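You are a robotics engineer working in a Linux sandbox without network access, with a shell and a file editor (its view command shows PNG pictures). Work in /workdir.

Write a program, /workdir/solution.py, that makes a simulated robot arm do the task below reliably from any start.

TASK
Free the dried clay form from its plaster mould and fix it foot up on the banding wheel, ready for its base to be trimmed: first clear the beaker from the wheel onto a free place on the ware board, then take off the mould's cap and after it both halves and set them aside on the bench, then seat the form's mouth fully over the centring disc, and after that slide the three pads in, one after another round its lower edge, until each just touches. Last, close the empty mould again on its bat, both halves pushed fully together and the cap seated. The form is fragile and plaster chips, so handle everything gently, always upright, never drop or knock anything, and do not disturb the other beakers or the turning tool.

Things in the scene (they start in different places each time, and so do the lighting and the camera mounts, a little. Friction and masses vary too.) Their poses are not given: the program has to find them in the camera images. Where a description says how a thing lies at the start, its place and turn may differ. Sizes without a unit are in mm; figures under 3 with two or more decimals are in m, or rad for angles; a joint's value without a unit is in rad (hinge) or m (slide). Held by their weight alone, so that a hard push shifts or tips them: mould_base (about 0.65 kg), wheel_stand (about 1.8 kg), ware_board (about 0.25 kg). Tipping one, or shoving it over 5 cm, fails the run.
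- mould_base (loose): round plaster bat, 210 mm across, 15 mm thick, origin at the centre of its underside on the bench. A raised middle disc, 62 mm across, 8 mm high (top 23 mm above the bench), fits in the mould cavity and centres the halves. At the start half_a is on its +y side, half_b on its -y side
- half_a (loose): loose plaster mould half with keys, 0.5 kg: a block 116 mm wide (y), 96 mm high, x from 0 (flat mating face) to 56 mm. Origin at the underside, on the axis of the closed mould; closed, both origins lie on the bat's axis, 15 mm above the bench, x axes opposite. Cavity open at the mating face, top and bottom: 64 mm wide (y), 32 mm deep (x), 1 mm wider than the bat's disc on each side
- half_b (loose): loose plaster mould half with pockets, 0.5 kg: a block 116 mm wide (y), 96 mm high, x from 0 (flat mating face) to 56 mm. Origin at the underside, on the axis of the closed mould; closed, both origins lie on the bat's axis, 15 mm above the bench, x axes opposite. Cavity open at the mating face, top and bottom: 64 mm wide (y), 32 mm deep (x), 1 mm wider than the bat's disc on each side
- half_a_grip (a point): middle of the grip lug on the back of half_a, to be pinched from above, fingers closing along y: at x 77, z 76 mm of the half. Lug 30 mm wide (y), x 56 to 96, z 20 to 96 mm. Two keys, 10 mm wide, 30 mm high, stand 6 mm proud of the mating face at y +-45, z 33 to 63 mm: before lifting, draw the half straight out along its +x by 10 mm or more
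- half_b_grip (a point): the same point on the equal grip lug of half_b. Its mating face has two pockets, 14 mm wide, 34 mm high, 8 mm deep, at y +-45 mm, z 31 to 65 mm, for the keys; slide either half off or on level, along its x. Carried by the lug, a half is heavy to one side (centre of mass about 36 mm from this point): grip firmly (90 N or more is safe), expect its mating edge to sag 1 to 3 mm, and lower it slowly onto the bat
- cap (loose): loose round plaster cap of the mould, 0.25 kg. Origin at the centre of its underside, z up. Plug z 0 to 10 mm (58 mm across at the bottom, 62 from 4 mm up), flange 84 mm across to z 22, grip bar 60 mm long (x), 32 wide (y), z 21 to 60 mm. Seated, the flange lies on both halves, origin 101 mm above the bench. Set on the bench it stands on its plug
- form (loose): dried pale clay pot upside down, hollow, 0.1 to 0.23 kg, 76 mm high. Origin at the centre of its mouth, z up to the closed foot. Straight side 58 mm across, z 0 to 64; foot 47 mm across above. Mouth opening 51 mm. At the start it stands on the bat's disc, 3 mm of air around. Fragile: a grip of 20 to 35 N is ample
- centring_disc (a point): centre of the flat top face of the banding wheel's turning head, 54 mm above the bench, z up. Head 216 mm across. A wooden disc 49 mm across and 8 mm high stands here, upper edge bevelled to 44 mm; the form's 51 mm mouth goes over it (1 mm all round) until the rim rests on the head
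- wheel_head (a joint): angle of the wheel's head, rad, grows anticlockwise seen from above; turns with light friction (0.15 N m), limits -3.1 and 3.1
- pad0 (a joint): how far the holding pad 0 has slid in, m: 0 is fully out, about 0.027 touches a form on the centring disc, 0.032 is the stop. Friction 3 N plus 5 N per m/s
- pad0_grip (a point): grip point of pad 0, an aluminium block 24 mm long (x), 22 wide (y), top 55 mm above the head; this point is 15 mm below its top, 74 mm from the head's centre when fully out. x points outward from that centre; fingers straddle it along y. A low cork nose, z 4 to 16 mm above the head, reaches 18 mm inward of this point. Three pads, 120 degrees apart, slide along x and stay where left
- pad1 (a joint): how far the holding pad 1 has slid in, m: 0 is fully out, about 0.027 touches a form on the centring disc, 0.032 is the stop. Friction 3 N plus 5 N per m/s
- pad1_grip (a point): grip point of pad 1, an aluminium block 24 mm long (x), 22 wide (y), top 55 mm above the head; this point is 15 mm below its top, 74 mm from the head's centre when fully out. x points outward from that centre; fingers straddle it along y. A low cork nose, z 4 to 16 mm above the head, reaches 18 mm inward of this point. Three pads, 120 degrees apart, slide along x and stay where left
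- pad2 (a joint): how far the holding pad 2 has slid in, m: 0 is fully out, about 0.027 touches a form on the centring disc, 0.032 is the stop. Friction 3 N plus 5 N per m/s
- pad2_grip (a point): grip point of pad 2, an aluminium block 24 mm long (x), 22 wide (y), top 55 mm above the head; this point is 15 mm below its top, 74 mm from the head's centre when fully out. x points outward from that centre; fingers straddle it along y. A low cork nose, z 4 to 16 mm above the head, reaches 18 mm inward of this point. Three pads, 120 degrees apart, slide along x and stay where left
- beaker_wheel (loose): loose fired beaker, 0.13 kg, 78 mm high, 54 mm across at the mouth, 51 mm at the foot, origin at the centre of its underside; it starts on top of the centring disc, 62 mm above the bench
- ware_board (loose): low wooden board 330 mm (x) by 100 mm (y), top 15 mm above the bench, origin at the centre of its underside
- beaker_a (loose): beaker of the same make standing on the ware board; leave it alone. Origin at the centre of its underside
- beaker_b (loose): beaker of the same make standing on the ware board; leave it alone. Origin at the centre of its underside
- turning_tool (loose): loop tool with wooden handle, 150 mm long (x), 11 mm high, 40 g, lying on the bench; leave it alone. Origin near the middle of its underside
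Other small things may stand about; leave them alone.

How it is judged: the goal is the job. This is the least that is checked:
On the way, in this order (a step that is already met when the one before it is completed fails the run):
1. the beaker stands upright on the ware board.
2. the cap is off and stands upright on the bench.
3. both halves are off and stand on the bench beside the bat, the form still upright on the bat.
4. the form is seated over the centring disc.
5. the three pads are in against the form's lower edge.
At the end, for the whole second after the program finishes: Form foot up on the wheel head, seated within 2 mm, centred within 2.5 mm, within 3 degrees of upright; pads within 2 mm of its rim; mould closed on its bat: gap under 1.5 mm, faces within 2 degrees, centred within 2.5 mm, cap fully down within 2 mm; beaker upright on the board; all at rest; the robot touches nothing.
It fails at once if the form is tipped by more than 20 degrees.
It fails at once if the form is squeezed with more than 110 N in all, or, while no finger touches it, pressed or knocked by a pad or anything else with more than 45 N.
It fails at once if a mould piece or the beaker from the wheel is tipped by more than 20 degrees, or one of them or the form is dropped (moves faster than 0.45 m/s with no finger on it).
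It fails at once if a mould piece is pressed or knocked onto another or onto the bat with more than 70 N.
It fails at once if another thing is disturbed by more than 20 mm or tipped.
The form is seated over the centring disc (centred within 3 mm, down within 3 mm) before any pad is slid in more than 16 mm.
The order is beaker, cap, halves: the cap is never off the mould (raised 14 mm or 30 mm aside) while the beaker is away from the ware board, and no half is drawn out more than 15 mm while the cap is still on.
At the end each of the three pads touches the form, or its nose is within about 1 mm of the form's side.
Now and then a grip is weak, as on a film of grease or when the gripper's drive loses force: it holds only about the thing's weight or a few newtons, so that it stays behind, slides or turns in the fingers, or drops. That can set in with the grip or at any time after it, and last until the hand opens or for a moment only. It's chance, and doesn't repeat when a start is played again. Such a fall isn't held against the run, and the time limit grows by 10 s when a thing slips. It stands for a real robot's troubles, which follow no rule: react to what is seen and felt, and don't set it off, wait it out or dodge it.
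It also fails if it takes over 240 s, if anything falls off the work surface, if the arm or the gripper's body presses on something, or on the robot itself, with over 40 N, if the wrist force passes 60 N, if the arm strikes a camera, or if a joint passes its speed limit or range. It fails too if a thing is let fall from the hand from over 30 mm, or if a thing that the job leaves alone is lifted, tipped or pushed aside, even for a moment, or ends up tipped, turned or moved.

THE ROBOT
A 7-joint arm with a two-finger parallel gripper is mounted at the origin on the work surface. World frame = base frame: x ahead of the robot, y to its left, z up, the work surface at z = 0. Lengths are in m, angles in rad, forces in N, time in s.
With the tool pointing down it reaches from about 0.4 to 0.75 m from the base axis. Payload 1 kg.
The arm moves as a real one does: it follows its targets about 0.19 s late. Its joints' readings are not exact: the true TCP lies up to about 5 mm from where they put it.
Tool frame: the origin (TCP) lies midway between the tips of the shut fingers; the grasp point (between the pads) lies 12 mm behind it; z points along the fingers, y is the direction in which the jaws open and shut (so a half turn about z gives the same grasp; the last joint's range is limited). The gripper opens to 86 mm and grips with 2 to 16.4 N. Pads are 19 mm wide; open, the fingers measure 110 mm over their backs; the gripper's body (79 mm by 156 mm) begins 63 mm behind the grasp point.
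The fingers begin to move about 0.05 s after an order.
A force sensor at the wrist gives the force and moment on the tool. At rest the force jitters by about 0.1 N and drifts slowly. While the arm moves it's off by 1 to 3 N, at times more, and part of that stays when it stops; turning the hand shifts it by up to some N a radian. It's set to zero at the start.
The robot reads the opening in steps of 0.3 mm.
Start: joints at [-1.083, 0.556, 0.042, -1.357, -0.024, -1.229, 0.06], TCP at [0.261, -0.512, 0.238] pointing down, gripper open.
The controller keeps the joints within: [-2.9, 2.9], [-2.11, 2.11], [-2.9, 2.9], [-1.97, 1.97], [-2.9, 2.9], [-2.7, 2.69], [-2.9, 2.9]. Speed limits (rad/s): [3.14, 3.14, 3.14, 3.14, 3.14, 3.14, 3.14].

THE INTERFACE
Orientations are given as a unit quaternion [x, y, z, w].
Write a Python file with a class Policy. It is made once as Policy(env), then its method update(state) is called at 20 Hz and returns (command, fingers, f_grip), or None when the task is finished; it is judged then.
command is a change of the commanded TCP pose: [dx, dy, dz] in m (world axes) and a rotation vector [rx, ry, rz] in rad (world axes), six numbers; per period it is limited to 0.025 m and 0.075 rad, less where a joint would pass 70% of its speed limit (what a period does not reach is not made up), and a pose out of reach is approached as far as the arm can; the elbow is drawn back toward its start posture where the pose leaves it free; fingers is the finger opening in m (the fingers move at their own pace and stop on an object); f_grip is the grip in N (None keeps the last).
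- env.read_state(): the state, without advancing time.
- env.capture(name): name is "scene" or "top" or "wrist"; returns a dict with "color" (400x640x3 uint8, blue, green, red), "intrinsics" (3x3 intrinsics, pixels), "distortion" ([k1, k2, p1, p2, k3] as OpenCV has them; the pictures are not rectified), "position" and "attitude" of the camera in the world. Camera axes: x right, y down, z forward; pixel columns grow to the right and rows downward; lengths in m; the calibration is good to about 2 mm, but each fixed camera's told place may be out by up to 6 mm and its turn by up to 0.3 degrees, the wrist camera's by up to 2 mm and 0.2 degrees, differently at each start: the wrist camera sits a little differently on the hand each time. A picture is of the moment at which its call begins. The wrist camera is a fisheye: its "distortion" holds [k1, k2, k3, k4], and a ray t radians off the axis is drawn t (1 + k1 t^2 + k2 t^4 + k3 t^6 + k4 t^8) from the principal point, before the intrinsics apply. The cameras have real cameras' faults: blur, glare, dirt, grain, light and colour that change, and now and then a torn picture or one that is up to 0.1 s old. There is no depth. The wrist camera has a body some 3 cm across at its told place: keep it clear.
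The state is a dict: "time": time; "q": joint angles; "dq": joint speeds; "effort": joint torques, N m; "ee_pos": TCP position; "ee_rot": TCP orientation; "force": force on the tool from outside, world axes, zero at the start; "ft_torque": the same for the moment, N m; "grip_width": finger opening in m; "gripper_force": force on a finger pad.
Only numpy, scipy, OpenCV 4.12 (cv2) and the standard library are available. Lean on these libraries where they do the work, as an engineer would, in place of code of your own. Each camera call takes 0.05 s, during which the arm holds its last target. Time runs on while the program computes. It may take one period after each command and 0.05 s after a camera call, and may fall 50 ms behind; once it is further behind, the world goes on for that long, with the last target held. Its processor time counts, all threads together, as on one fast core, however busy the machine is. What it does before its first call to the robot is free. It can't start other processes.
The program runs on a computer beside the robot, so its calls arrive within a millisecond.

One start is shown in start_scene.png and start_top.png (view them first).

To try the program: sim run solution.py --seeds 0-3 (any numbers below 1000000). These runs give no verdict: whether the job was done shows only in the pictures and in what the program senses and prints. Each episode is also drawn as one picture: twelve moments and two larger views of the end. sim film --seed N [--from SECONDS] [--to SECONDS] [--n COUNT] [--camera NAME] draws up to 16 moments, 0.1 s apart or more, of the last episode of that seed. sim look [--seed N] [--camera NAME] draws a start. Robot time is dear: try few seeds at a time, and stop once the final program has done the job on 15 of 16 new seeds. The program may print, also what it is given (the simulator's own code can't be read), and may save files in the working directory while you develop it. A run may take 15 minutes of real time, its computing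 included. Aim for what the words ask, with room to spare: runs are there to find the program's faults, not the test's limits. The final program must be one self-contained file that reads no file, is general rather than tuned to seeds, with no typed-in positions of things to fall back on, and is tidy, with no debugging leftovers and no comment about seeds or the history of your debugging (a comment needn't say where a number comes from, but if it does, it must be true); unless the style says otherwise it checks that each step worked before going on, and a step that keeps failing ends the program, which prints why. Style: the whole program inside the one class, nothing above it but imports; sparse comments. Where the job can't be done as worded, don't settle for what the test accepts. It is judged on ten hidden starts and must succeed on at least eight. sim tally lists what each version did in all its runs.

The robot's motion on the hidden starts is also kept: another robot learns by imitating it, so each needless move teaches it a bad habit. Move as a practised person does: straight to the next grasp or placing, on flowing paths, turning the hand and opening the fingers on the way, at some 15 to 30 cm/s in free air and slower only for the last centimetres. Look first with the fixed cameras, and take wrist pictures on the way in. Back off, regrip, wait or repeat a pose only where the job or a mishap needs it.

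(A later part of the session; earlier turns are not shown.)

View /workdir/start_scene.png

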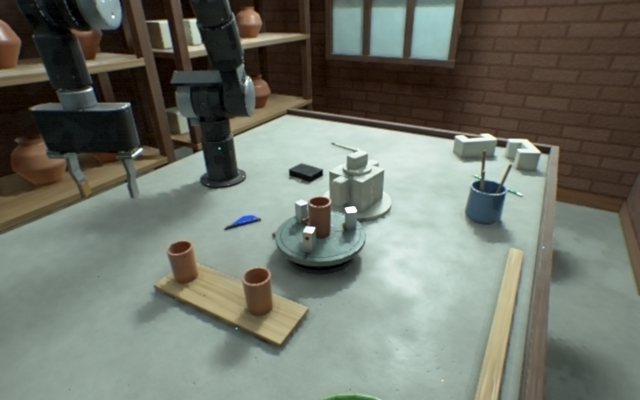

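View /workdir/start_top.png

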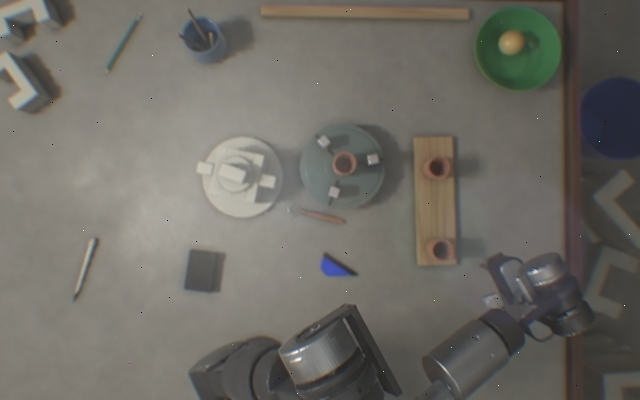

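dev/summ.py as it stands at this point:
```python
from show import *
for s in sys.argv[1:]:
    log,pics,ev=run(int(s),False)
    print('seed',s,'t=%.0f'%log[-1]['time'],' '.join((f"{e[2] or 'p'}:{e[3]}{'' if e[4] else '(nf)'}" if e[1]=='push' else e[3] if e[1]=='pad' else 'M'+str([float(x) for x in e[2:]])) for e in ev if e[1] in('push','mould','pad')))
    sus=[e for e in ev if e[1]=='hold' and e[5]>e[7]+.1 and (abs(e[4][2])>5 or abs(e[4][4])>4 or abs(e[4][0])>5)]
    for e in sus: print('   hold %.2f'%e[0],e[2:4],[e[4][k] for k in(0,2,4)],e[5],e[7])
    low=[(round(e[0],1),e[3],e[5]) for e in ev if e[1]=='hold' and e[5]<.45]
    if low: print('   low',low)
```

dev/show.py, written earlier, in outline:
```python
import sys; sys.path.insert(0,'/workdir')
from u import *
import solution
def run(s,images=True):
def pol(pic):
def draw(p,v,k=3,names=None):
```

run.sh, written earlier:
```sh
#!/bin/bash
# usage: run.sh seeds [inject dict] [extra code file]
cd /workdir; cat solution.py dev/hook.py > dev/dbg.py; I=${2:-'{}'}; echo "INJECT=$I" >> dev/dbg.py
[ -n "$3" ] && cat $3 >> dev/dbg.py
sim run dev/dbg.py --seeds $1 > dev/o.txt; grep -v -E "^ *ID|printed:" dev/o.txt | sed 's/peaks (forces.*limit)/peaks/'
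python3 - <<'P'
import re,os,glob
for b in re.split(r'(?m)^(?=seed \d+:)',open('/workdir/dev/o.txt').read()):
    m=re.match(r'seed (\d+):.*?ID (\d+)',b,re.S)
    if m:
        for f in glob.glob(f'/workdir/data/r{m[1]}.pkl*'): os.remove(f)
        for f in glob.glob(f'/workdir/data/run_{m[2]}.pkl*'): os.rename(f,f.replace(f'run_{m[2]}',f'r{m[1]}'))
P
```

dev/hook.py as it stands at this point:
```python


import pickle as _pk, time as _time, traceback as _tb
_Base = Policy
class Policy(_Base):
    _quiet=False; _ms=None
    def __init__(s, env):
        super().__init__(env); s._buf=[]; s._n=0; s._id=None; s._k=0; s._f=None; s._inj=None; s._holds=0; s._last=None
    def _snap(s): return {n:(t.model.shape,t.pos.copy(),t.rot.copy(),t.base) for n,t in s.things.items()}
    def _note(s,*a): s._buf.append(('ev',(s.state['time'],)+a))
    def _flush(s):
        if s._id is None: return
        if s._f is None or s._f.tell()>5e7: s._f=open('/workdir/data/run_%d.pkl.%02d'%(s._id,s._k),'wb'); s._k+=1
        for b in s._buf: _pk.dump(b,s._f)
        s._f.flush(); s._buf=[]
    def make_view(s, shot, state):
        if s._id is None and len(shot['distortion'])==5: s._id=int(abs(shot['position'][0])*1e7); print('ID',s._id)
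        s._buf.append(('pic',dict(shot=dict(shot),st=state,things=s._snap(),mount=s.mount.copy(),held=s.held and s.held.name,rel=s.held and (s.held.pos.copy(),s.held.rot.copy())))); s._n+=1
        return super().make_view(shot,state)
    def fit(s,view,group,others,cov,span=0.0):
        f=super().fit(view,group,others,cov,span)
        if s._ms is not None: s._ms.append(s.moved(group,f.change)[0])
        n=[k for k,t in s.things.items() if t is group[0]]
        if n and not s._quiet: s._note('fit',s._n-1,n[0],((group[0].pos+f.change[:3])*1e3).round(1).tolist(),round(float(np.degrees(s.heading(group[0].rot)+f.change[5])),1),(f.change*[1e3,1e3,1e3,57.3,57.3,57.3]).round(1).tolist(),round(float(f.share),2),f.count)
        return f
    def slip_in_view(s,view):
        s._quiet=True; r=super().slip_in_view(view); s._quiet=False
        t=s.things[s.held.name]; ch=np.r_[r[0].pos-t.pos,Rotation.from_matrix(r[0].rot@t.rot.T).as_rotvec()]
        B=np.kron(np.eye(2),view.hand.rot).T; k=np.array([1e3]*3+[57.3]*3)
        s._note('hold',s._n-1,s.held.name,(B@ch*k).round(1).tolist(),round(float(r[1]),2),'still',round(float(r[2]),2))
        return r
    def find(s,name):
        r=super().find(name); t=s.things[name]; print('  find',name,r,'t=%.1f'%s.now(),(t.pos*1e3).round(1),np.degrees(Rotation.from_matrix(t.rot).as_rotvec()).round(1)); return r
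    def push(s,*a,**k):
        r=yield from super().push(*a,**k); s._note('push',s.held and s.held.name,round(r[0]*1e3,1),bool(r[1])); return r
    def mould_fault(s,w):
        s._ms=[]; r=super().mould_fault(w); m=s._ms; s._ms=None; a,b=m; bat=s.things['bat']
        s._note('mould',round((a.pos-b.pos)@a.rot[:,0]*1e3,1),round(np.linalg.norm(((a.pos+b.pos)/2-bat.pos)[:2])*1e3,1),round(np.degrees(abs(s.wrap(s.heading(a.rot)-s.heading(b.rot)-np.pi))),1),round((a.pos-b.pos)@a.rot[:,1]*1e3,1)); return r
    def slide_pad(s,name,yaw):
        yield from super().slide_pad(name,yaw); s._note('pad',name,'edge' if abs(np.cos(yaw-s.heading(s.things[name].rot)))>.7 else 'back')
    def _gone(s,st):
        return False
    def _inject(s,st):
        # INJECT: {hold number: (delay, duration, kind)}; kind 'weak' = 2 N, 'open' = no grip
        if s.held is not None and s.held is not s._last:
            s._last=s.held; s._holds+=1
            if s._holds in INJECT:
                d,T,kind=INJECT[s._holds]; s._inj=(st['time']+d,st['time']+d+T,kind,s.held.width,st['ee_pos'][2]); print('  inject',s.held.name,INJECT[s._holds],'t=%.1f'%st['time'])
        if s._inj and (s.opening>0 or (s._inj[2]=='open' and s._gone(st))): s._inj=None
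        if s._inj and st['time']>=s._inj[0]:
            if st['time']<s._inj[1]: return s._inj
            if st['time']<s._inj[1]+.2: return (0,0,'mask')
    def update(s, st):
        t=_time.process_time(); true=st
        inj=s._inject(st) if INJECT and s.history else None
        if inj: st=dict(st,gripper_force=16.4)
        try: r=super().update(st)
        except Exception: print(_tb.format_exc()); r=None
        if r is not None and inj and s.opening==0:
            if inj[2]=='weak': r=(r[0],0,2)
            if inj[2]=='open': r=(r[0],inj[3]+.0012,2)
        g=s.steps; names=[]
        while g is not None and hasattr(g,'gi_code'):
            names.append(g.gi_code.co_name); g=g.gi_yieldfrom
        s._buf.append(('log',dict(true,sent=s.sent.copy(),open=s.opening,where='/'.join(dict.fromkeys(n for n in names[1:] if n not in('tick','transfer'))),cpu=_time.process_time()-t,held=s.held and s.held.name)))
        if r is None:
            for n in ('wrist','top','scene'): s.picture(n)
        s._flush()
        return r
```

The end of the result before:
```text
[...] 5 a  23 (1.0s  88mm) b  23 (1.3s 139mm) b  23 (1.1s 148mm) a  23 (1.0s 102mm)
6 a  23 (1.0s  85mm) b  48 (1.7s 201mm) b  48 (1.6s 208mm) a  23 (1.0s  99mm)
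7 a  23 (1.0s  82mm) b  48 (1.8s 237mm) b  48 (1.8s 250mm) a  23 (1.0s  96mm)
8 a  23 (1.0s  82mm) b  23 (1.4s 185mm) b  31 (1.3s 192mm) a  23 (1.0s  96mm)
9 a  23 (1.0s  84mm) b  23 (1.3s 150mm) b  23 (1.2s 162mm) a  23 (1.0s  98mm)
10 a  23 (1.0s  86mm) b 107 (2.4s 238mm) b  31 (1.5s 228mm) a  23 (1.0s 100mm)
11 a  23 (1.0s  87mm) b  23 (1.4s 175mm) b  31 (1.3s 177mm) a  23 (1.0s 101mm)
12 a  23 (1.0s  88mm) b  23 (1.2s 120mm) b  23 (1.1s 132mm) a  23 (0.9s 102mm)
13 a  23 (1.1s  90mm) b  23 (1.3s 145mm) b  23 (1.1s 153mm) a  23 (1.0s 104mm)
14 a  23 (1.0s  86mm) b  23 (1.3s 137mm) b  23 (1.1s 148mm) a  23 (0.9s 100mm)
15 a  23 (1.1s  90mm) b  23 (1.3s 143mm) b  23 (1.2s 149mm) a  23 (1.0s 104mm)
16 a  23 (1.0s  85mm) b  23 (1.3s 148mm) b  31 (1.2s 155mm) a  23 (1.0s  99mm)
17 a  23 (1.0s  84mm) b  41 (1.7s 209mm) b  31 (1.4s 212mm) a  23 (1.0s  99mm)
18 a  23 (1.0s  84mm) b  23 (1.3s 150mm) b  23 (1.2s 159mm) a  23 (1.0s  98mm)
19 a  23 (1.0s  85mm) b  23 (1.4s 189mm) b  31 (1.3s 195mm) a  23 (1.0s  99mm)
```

```bash
cd /workdir && python3 - <<'E'
h=open('dev/hook.py').read()
i=h.index("    def _gone("); j=h.index("        if s._inj and st['time']>=")
h=h[:i]+'''    def _inject(s,st):
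        # INJECT: {'name phase': (delay, duration, kind)}, once each; phase 1 = opening, 2 = closing
        if s.held is not None and s.held is not s._last:
            s._last=s.held; key=s.held.name+('2' if s._closing else '1')
            if key in INJECT and key not in s._done:
                s._done+=(key,)
                d,T,kind=INJECT[key]; s._inj=(st['time']+d,st['time']+d+T,kind,s.held.width,st['ee_pos'][2]); print('  inject',key,INJECT[key],'t=%.1f'%st['time'])
        if s._inj and s.opening>0: s._inj=None
'''+h[j:]
h=h.replace("_quiet=False; _ms=None","_quiet=False; _ms=None; _closing=False; _done=()")
h=h.replace("        yield from super().slide_pad(name,yaw);","        s._closing=True; yield from super().slide_pad(name,yaw);")
open('dev/hook.py','w').write(h)
E
dev/run.sh 9 '{"cap1":(0,5,"open"),"half_a1":(0,9,"weak"),"half_b1":(1.6,9,"weak"),"form1":(0,5,"open"),"half_b2":(1.2,9,"weak"),"half_a2":(0,9,"weak")}'; cd dev; OPENBLAS_NUM_THREADS=1 python3 summ.py 9
```

```text
seed 9: ran (112.52 s, 1.07 s of it while the program computed)
  peaks: {'wrist_N': 38.1, 'joint_speed': 0.41}
      inject cap1 (0, 5, 'open') t=11.0
    Trying again: cap is slipping
      find cap True t=15.5 [572.4 104.3  99. ] [  0.   -0.  111.6]
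      inject half_a1 (0, 9, 'weak') t=24.1
    Trying again: half_a is slipping
      find half_a True t=27.9 [567.  148.7  13. ] [ 0.   0.  97.8]
      inject half_b1 (1.6, 9, 'weak') t=35.9
    Trying again: half_b is slipping
      find half_b True t=40.8 [680.3 -47.6  -1. ] [ -0.   -0.  -81.1]
      inject form1 (0, 5, 'open') t=43.1
    Trying again: form is slipping
      find form True t=45.6 [563.2 101.4  21. ] [-0.   0.   0.1]
      inject half_b2 (1.2, 9, 'weak') t=64.3
    Trying again: half_b is slipping
      find half_b True t=68.9 [680.  -45.8  -2. ] [ -0.   -0.  -80.3]
      inject half_a2 (0, 9, 'weak') t=79.5
    Trying again: half_a is slipping
      find half_a True t=82.6 [564.2 231.6  -2. ] [ 0.   0.  97.7]
    Trying again: half_a is slipping
      find half_a True t=89.0 [564.6 231.2  -2. ] [ 0.   0.  97.1]
    Trying again: the halves seem 8.1 mm apart and 0.9 degrees askew
seed 9 drawn, picture: /workdir/pics/film_32_9.png
1 run
seed 9 t=111 beaker:-0.4 cap:-0.5(nf) cap:0.3 half_a:2.0 half_a:-0.0 half_b:11.5 form:31.7 form:-0.5 p:0.5 back p:0.0 edge p:-0.5 back half_b:5.8 half_b:-0.3 p:-0.5(nf) half_a:2.7 half_a:-0.2(nf) half_a:0.5 p:-0.9 M[8.1, 4.0, 0.9, 0.0] half_b:-0.1 p:-0.0 M[-8.9, 6.2, 0.1, 10.5] cap:-0.8 M[-1.1, 0.6, 0.8, -0.6]
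   hold 11.57 (27, 'cap') [-1.7, 7.1, -1.8] 0.54 0.35
   hold 11.78 (28, 'cap') [4.7, 31.5, 4.4] 0.57 0.23
   hold 25.40 (62, 'half_a') [-7.3, 9.3, -7.5] 0.63 0.16
   hold 37.89 (96, 'half_b') [15.8, 29.5, 14.8] 0.55 0.21
   hold 43.73 (107, 'form') [0.1, 13.9, -0.3] 0.66 0.34
   hold 65.62 (156, 'half_b') [19.5, 21.0, 17.5] 0.54 0.23
   hold 86.29 (201, 'half_a') [-0.5, 7.9, -0.3] 0.73 0.29
   low [(37.7, 'half_b', 0.35)]
```

```bash
cd /workdir/dev; export OPENBLAS_NUM_THREADS=1; python3 show.py 9 phase | sed -n '1,400p' | awk '$1>78 || /cpu/'; python3 - <<'E'
from show import *
log,pics,ev=run(9,False)
for l in log:
    if np.linalg.norm(l['force'])>10: print('%.2f'%l['time'],l['where'],l['force'])
E
python3 show.py 9 ev 83 105
```

View /workdir/pics/film_32_9.png

```text
78.94 close_mould/pick None [554.5 304.7  46.8] -82 [-0.6 -0.8 -0.9] 53.9
78.99 close_mould/pick/settle None [553.9 304.7  43.9] -82 [-1.0 -1.0 -0.7] 53.9
79.19 close_mould/pick None [554.7 304.2  41.2] -82 [-0.8 -0.2 -0.4] 42.5
79.44 close_mould/close_half/free_half half_a [554.7 303.8  41.2] -82 [-1.2 -0.2  0.2] 29.9
79.79 close_mould/close_half/lower/travel half_a [554.2 303.5  41.3] -82 [-0.3  0.0 -2.8] 29.9
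80.24 close_mould/recover/put_back/glide half_a [553.3 302.2  46.5] -82 [-0.4 -0.9 -3.9] 29.9
80.44 close_mould/recover/put_back/pause half_a [554.9 301.5  53.4] -82 [-0.6  0.5 -0.1] 30.2
80.69 close_mould/recover/put_back/push half_a [555.6 303.6  51.0] -82 [-1.1  0.6 -1.6] 30.2
81.19 close_mould/recover/pause None [554.3 302.9  43.4] -82 [-1.4  0.5  1.9] 29.9
81.79 close_mould/recover/travel None [553.7 301.7  42.0] -82 [-0.6 -0.7 -0.3] 57.0
82.39 close_mould/recover/settle None [554.8 303.6  93.9] -82 [-0.8 -0.6  0.0] 57.9
82.59 close_mould/pick/travel None [554.6 303.1 106.0] -82 [-0.6 -0.4 -0.2] 57.9
84.74 close_mould/pick None [554.1 302.7  41.2] -82 [-0.7 -0.7 -0.1] 53.9
85.09 close_mould/close_half/free_half half_a [554.3 302.7  40.4] -82 [-0.6 -0.8  0.3] 29.9
85.84 close_mould/close_half/lower/travel half_a [553.2 301.9  43.1] -82 [-0.3 -0.7 -2.2] 29.9
86.29 close_mould/recover/put_back/glide half_a [553.4 302.1  48.9] -83 [-1.0 -0.9 -2.0] 29.9
86.49 close_mould/recover/put_back/pause half_a [555.2 301.2  56.0] -83 [-1.7 -1.1  2.0] 29.9
86.74 close_mould/recover/put_back/push half_a [555.1 301.9  52.6] -83 [-1.2 -0.7  1.4] 29.9
87.59 close_mould/recover/pause None [555.6 303.3  39.9] -83 [-2.2 -0.7  1.5] 29.9
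88.19 close_mould/recover/travel None [554.5 302.6  39.1] -83 [-0.7 -0.6 -0.6] 57.0
88.84 close_mould/recover/settle None [555.1 302.3  97.5] -83 [-0.4 -0.7  0.5] 57.9
89.04 close_mould/pick/travel None [554.0 303.1 106.0] -83 [-0.8 -0.7 -0.3] 57.9
91.17 close_mould/pick None [555.5 302.5  41.5] -83 [-0.7 -0.7 -0.3] 53.9
91.52 close_mould/close_half/free_half half_a [555.7 302.6  40.5] -83 [-0.6 -0.4 -0.3] 29.9
91.97 close_mould/close_half/lower/travel half_a [554.0 301.8  40.7] -83 [-0.2 -0.7 -3.7] 29.9
93.27 close_mould/close_half/lower/push half_a [558.8 207.5  62.6] -82 [-0.5 -0.9 -4.6] 29.9
93.92 close_mould/close_half/release/pause None [558.0 201.8  55.4] -82 [-1.1  0.4  2.0] 29.9
94.12 close_mould/close_half/push None [558.8 201.1  54.9] -82 [-1.0 -0.8 -0.5] 32.6
96.12 close_mould/close_half/pause None [562.8 167.5  55.1] -82 [-2.3  5.3 -0.6] 33.0
96.32 close_mould/pick/travel None [562.1 167.7  55.4] -82 [-2.4  1.1 -1.2] 47.7
98.32 close_mould/pick None [584.3  28.3  61.2] -81 [-0.2 -0.6 -0.7] 53.9
98.37 close_mould/pick/settle None [584.4  28.3  58.8] -81 [-0.7 -0.5 -0.5] 53.9
98.52 close_mould/pick None [585.0  28.3  55.9] -81 [-0.5 -0.4 -0.4] 43.1
98.77 close_mould/close_half/free_half half_b [584.8  26.4  55.9] -81 [-0.6 -1.2 -0.7] 29.9
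99.22 close_mould/close_half/lower/travel half_b [582.5  27.5  56.4] -81 [-1.0 -1.0 -3.8] 29.9
100.37 close_mould/close_half/lower/push half_b [589.9   0.6  64.5] -82 [-0.3 -1.0 -4.4] 29.9
101.12 close_mould/close_half/release/pause None [586.0   6.0  56.0] -82 [-0.2 -0.4 -2.0] 29.9
101.32 close_mould/close_half/push None [586.5   5.3  55.7] -82 [-1.0 -0.5 -0.4] 32.6
103.12 close_mould/close_half/pause None [579.6  40.5  55.8] -82 [-0.9 -5.7 -2.5] 33.0
103.32 pick/travel None [580.9  40.4  56.2] -82 [-1.0 -3.5 -1.2] 47.7
105.87 pick None [483.6 370.1  34.1] -69 [-0.7  0.1 -0.9] 56.1
105.92 pick/settle None [483.6 369.1  31.6] -69 [-0.9 -0.3 -0.9] 56.1
106.22 pick None [484.0 366.8  28.2] -69 [-0.3  0.2 -0.3] 44.0
106.47 seat_cap/insert/lower/travel cap [483.3 366.6  28.1] -69 [-0.1  0.1 -0.5] 32.0
108.92 seat_cap/insert/lower/push cap [571.2 106.7 150.5] -69 [-0.7 -0.2 -3.0] 32.0
110.17 seat_cap/release/pause None [571.1 105.5 129.1] -69 [-0.1  0.2  1.4] 32.0
110.37 travel None [571.0 105.2 128.9] -69 [-0.5 -0.2 -0.3] 49.9
111.02  None [571.0 104.8 187.9] -69 [-1.3  0.1 -0.3] 53.9
cpu [0.061, 0.062, 0.063, 0.074, 0.188, 0.217, 0.238, 0.243, 0.275, 0.305, 0.356, 1.089]
43.98 recover/put_back/pause [-5.2 -2.2 17.1]
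44.02 recover/put_back/pause [-3.4 -1.8 21.9]
44.08 recover/put_back/pause [-4.7 -0.6 29.9]
44.12 recover/put_back/pause [-4.2 -1.7 30.9]
44.17 recover/put_back/push [-4.5 -1.2 31.7]
44.23 recover/put_back/push [-5.0 -1.1 33.2]
44.27 recover/put_back/push [-4.7 -1.2 33.2]
44.33 recover/put_back/push [-4.9 -1.7 34.1]
44.38 recover/pause [-4.7 -2.0 35.8]
44.42 recover/pause [-4.6 -2.3 38.4]
44.48 recover/pause [-4.5 -2.3 37.1]
44.52 recover/pause [-4.0 -3.0 29.1]
44.58 recover/pause [-3.8 -2.8 18.5]
44.62 recover/pause [-2.1 -3.0 12.5]
83.19 fit 190 half_a [563.8, 231.4, -2.3] 97.6 [-0.1, -0.0, -0.3, -0.0, 0.0, -0.0] 0.73 177
83.39 fit 191 half_a [563.5, 231.1, -1.3] 97.6 [-0.3, -0.3, 0.7, -0.0, 0.0, -0.0] 0.71 177
83.59 fit 192 half_a [563.7, 231.2, -1.3] 97.6 [-0.1, -0.2, 0.7, -0.0, -0.0, -0.0] 0.72 176
83.79 fit 193 half_a [563.7, 231.2, -1.2] 97.6 [-0.0, -0.1, 0.8, -0.0, 0.0, -0.0] 0.72 174
83.99 fit 194 half_a [563.7, 231.2, -1.3] 97.5 [0.0, -0.0, 0.7, 0.0, 0.0, -0.1] 0.7 175
84.19 fit 195 half_a [563.6, 231.3, -1.4] 97.5 [-0.0, 0.1, 0.6, -0.0, 0.0, -0.1] 0.72 176
84.39 fit 196 half_a [563.8, 231.2, -1.1] 97.6 [0.2, 0.0, 0.9, 0.0, 0.0, 0.0] 0.7 167
84.59 fit 197 half_a [563.8, 231.2, -1.1] 97.6 [0.1, 0.0, 0.9, 0.0, 0.0, 0.0] 0.66 163
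84.79 fit 198 half_a [563.8, 231.3, -1.2] 97.5 [0.0, 0.1, 0.8, 0.0, 0.0, -0.1] 0.69 164
85.89 hold 199 half_a [-0.5, 0.1, 2.0, -0.3, -0.3, -0.4] 0.71 still 0.51
85.89 fit 199 bat [571.4, 102.7, -3.1] 8.4 [-0.0, -0.6, -0.9, -0.0, 0.0, 0.1] 0.61 210
85.89 fit 199 half_b [572.3, 105.2, 12.7] -82.0 [0.9, 1.5, -0.0, 0.0, 0.0, 0.2] 0.61 26
86.09 hold 200 half_a [-0.5, 0.2, 2.9, -0.3, -0.3, -0.3] 0.72 still 0.31
86.09 fit 200 bat [571.4, 102.8, -2.9] 8.4 [-0.0, -0.5, -0.6, -0.0, 0.0, 0.2] 0.61 212
86.09 fit 200 half_b [572.3, 105.2, 12.6] -82.0 [1.0, 1.5, -0.0, 0.0, 0.0, 0.3] 0.51 29
86.29 hold 201 half_a [-0.5, 0.3, 7.9, -0.3, -0.3, -0.2] 0.73 still 0.29
87.59 push half_a -0.2 False
89.47 fit 204 half_a [564.6, 231.2, -2.5] 97.2 [0.0, 0.0, -0.5, 0.0, 0.0, 0.0] 0.73 177
89.67 fit 205 half_a [564.5, 231.3, -2.3] 97.2 [-0.1, 0.0, -0.3, -0.0, 0.0, 0.1] 0.72 177
89.87 fit 206 half_a [564.4, 231.0, -1.4] 97.2 [-0.2, -0.3, 0.6, -0.0, 0.0, 0.0] 0.72 177
90.07 fit 207 half_a [564.5, 231.0, -1.4] 97.2 [-0.0, -0.1, 0.6, -0.0, 0.0, 0.0] 0.74 175
90.27 fit 208 half_a [564.5, 231.0, -1.4] 97.2 [-0.0, -0.1, 0.6, -0.0, 0.0, -0.0] 0.73 173
90.47 fit 209 half_a [564.5, 230.9, -1.2] 97.2 [0.0, -0.1, 0.8, 0.0, 0.0, -0.0] 0.71 175
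90.67 fit 210 half_a [564.5, 231.1, -1.3] 97.1 [0.0, 0.2, 0.7, 0.0, 0.0, -0.1] 0.72 170
90.87 fit 211 half_a [564.6, 231.0, -1.2] 97.1 [0.1, -0.0, 0.8, -0.0, 0.0, -0.0] 0.68 167
91.07 fit 212 half_a [564.7, 230.9, -1.1] 97.3 [0.2, -0.1, 0.9, 0.0, 0.0, 0.1] 0.66 164
91.22 fit 213 half_a [564.8, 230.9, -1.4] 97.3 [0.2, -0.1, 0.6, -0.0, 0.0, 0.1] 0.64 164
92.02 hold 214 half_a [-0.4, 0.4, -0.5, -0.3, -0.2, 0.0] 0.68 still 0.64
92.02 fit 214 bat [571.3, 102.7, -2.8] 8.3 [-0.1, -0.4, -0.5, -0.0, 0.0, 0.1] 0.61 208
92.02 fit 214 half_b [572.0, 105.0, 12.6] -82.1 [0.7, 1.3, -0.0, 0.0, 0.0, 0.2] 0.55 24
92.22 hold 215 half_a [-0.4, 0.4, -0.5, -0.3, -0.2, -0.0] 0.68 still 0.64
92.22 fit 215 bat [571.3, 102.8, -2.9] 8.4 [-0.0, -0.3, -0.5, -0.0, 0.0, 0.2] 0.6 207
92.22 fit 215 half_b [572.1, 105.0, 12.5] -82.0 [0.8, 1.4, -0.0, 0.0, 0.0, 0.3] 0.59 24
92.42 hold 216 half_a [-0.3, 0.4, -0.5, -0.4, -0.2, -0.2] 0.7 still 0.65
92.42 fit 216 bat [571.3, 102.7, -2.9] 8.7 [-0.0, -0.3, -0.5, -0.0, 0.0, 0.4] 0.62 218
92.42 fit 216 half_b [572.5, 105.0, 12.5] -82.2 [1.2, 1.4, -0.0, 0.0, 0.0, -0.0] 0.56 29
92.62 hold 217 half_a [-0.2, 0.4, -0.6, -0.4, -0.2, -0.2] 0.7 still 0.65
92.62 fit 217 bat [571.6, 102.8, -2.6] 8.7 [0.3, -0.3, -0.1, -0.0, 0.0, 0.5] 0.63 230
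92.62 fit 217 half_b [572.4, 104.9, 12.5] -82.1 [1.1, 1.4, -0.0, 0.0, 0.0, 0.1] 0.53 38
92.82 hold 218 half_a [-0.1, 0.3, -0.7, -0.3, -0.1, -0.3] 0.72 still 0.67
92.82 fit 218 bat [571.4, 102.6, -3.0] 8.4 [-0.0, -0.4, -0.5, -0.0, 0.0, 0.2] 0.6 293
92.82 fit 218 half_b [571.6, 104.6, 12.4] -81.8 [-0.0, 0.8, -0.0, 0.0, 0.0, 0.4] 0.53 94
93.02 hold 219 half_a [-0.4, 0.3, -0.6, -0.3, -0.3, -0.3] 0.66 still 0.6
93.02 fit 219 bat [571.6, 102.3, -1.9] 8.2 [0.2, -0.7, 0.6, 0.0, -0.0, -0.1] 0.55 260
93.02 fit 219 half_b [571.9, 104.1, 12.5] -82.4 [0.2, 0.2, 0.0, 0.0, 0.0, -0.2] 0.53 136
93.92 push half_a 0.5 True
96.12 push None -0.9 True
96.32 fit 220 half_a [571.6, 103.0, 12.5] 98.1 [-0.1, 0.4, 0.0, 0.0, -0.0, 0.4] 0.45 127
96.32 fit 220 half_b [572.8, 94.9, 12.5] -81.0 [1.1, -9.1, 0.0, -0.0, -0.0, 1.2] 0.43 182
96.32 mould 8.1 4.0 0.9 0.0
97.37 fit 221 bat [571.7, 104.8, -2.9] 8.0 [0.2, 1.9, -0.4, -0.0, 0.0, -0.2] 0.46 401
97.37 fit 221 half_a [571.2, 103.1, 12.5] 97.7 [-0.8, -0.2, 0.0, 0.0, -0.0, -0.3] 0.6 97
97.37 fit 221 half_b [573.9, 97.7, 12.5] -82.0 [0.7, 2.5, 0.0, -0.0, 0.0, -1.0] 0.5 169
97.57 fit 222 bat [572.1, 105.4, -1.3] 8.0 [0.3, 2.1, 1.2, -0.0, -0.0, -0.2] 0.5 393
97.57 fit 222 half_a [570.9, 103.1, 12.6] 98.4 [-1.1, -0.7, 0.0, 0.0, -0.0, 0.4] 0.51 57
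97.57 fit 222 half_b [573.9, 97.3, 12.6] -81.7 [0.5, 0.9, 0.0, -0.0, 0.0, -0.5] 0.54 177
97.77 fit 223 bat [572.0, 105.5, -0.6] 8.4 [-0.1, 1.7, 1.8, -0.0, 0.0, 0.2] 0.61 315
97.77 fit 223 half_a [571.9, 104.6, 12.8] 98.1 [0.2, -0.2, 0.0, 0.0, 0.0, 0.1] 0.31 21
97.77 fit 223 half_b [574.2, 98.0, 12.8] -81.3 [0.6, 0.4, -0.0, 0.0, 0.0, -0.2] 0.63 161
97.97 fit 224 bat [571.9, 105.4, -0.3] 8.4 [-0.2, 0.4, 1.9, 0.0, 0.0, 0.2] 0.68 258
97.97 fit 224 half_a [571.6, 105.4, 13.0] 98.1 [0.0, 0.0, 0.0, 0.0, 0.0, 0.0] 0.0 4
97.97 fit 224 half_b [573.9, 98.4, 13.0] -81.2 [0.4, 0.2, -0.0, -0.0, 0.0, -0.1] 0.68 131
98.17 fit 225 bat [571.8, 105.4, 0.1] 8.3 [-0.1, -0.1, 2.1, -0.0, 0.0, 0.0] 0.64 225
98.17 fit 225 half_a [571.5, 105.7, 13.1] 98.1 [0.0, 0.0, 0.0, 0.0, 0.0, 0.0] 0.0 0
98.17 fit 225 half_b [573.7, 98.7, 13.1] -81.3 [0.3, 0.2, -0.0, 0.0, 0.0, -0.2] 0.66 111
98.37 fit 226 bat [571.9, 105.1, -2.1] 8.5 [0.0, -0.7, -0.3, 0.0, -0.0, 0.3] 0.59 202
98.37 fit 226 half_a [571.6, 105.4, 13.1] 98.1 [0.0, 0.0, 0.0, 0.0, 0.0, 0.0] 0.0 0
98.37 fit 226 half_b [573.6, 98.3, 13.1] -80.8 [0.0, 0.0, 0.0, 0.0, -0.0, 0.2] 0.57 88
99.27 hold 227 half_b [0.4, -0.3, 0.8, 0.1, 0.8, -0.0] 0.71 still 0.67
99.27 fit 227 bat [572.0, 105.0, -2.4] 8.3 [0.1, -0.5, -0.5, -0.0, 0.0, -0.0] 0.62 115
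99.27 fit 227 half_a [571.6, 105.2, 13.0] 98.1 [0.0, 0.0, 0.0, 0.0, 0.0, 0.0] 0.0 0
99.47 hold 228 half_b [0.4, -0.3, 0.8, 0.1, 0.8, -0.0] 0.72 still 0.67
99.47 fit 228 bat [572.0, 104.9, -3.0] 8.3 [-0.0, -0.5, -1.0, -0.0, 0.0, -0.0] 0.61 115
99.47 fit 228 half_a [571.6, 105.0, 13.0] 98.1 [0.0, 0.0, 0.0, 0.0, 0.0, 0.0] 0.0 0
99.67 hold 229 half_b [-0.1, -0.2, 2.0, 0.0, 0.2, -0.1] 0.62 still 0.61
99.67 fit 229 bat [571.9, 105.4, -1.3] 8.3 [-0.1, 0.2, 0.8, 0.0, 0.0, 0.0] 0.59 113
99.67 fit 229 half_a [571.6, 105.1, 13.0] 98.1 [0.0, 0.0, 0.0, 0.0, 0.0, 0.0] 0.0 0
99.87 hold 230 half_b [-0.3, -0.3, 2.3, 0.0, 0.2, -0.1] 0.68 still 0.66
99.87 fit 230 bat [571.7, 105.3, -1.6] 8.3 [-0.3, 0.1, 0.4, -0.0, -0.0, 0.0] 0.59 100
99.87 fit 230 half_a [571.5, 105.1, 13.0] 98.1 [0.0, 0.0, 0.0, 0.0, 0.0, 0.0] 0.0 0
100.07 hold 231 half_b [0.9, 0.2, 0.3, -0.0, 0.9, -0.3] 0.65 still 0.56
100.07 fit 231 bat [571.2, 104.9, 1.1] 8.3 [-0.7, -0.3, 3.0, -0.0, -0.0, 0.0] 0.66 71
100.07 fit 231 half_a [571.2, 105.2, 13.1] 98.1 [0.0, 0.0, 0.0, 0.0, 0.0, 0.0] 0.0 0
100.27 hold 232 half_b [0.8, 0.1, 0.5, -0.0, 0.9, -0.2] 0.69 still 0.62
100.27 fit 232 bat [571.2, 104.9, 0.8] 8.2 [-0.3, -0.4, 2.7, 0.0, -0.0, -0.0] 0.69 69
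100.27 fit 232 half_a [571.0, 105.3, 13.2] 98.1 [0.0, 0.0, 0.0, 0.0, 0.0, 0.0] 0.0 0
100.42 hold 233 half_b [-0.4, -0.2, 1.2, -0.0, -0.1, -0.0] 0.69 still 0.71
100.42 fit 233 bat [571.5, 105.3, 0.4] 8.3 [0.1, -0.1, 2.2, 0.0, -0.0, -0.0] 0.64 86
100.42 fit 233 half_a [571.0, 105.4, 13.2] 98.1 [0.0, 0.0, 0.0, 0.0, 0.0, 0.0] 0.0 0
101.12 push half_b -0.1 True
103.12 push None -0.0 True
103.32 fit 234 half_a [562.0, 96.4, 13.2] 98.1 [-9.0, -9.0, 0.0, 0.0, 0.0, 0.0] 0.0 0
103.32 fit 234 half_b [571.1, 106.7, 13.2] -81.8 [-0.0, 1.2, 0.0, -0.0, -0.0, 0.2] 0.58 91
103.32 mould -8.9 6.2 0.1 10.5
```

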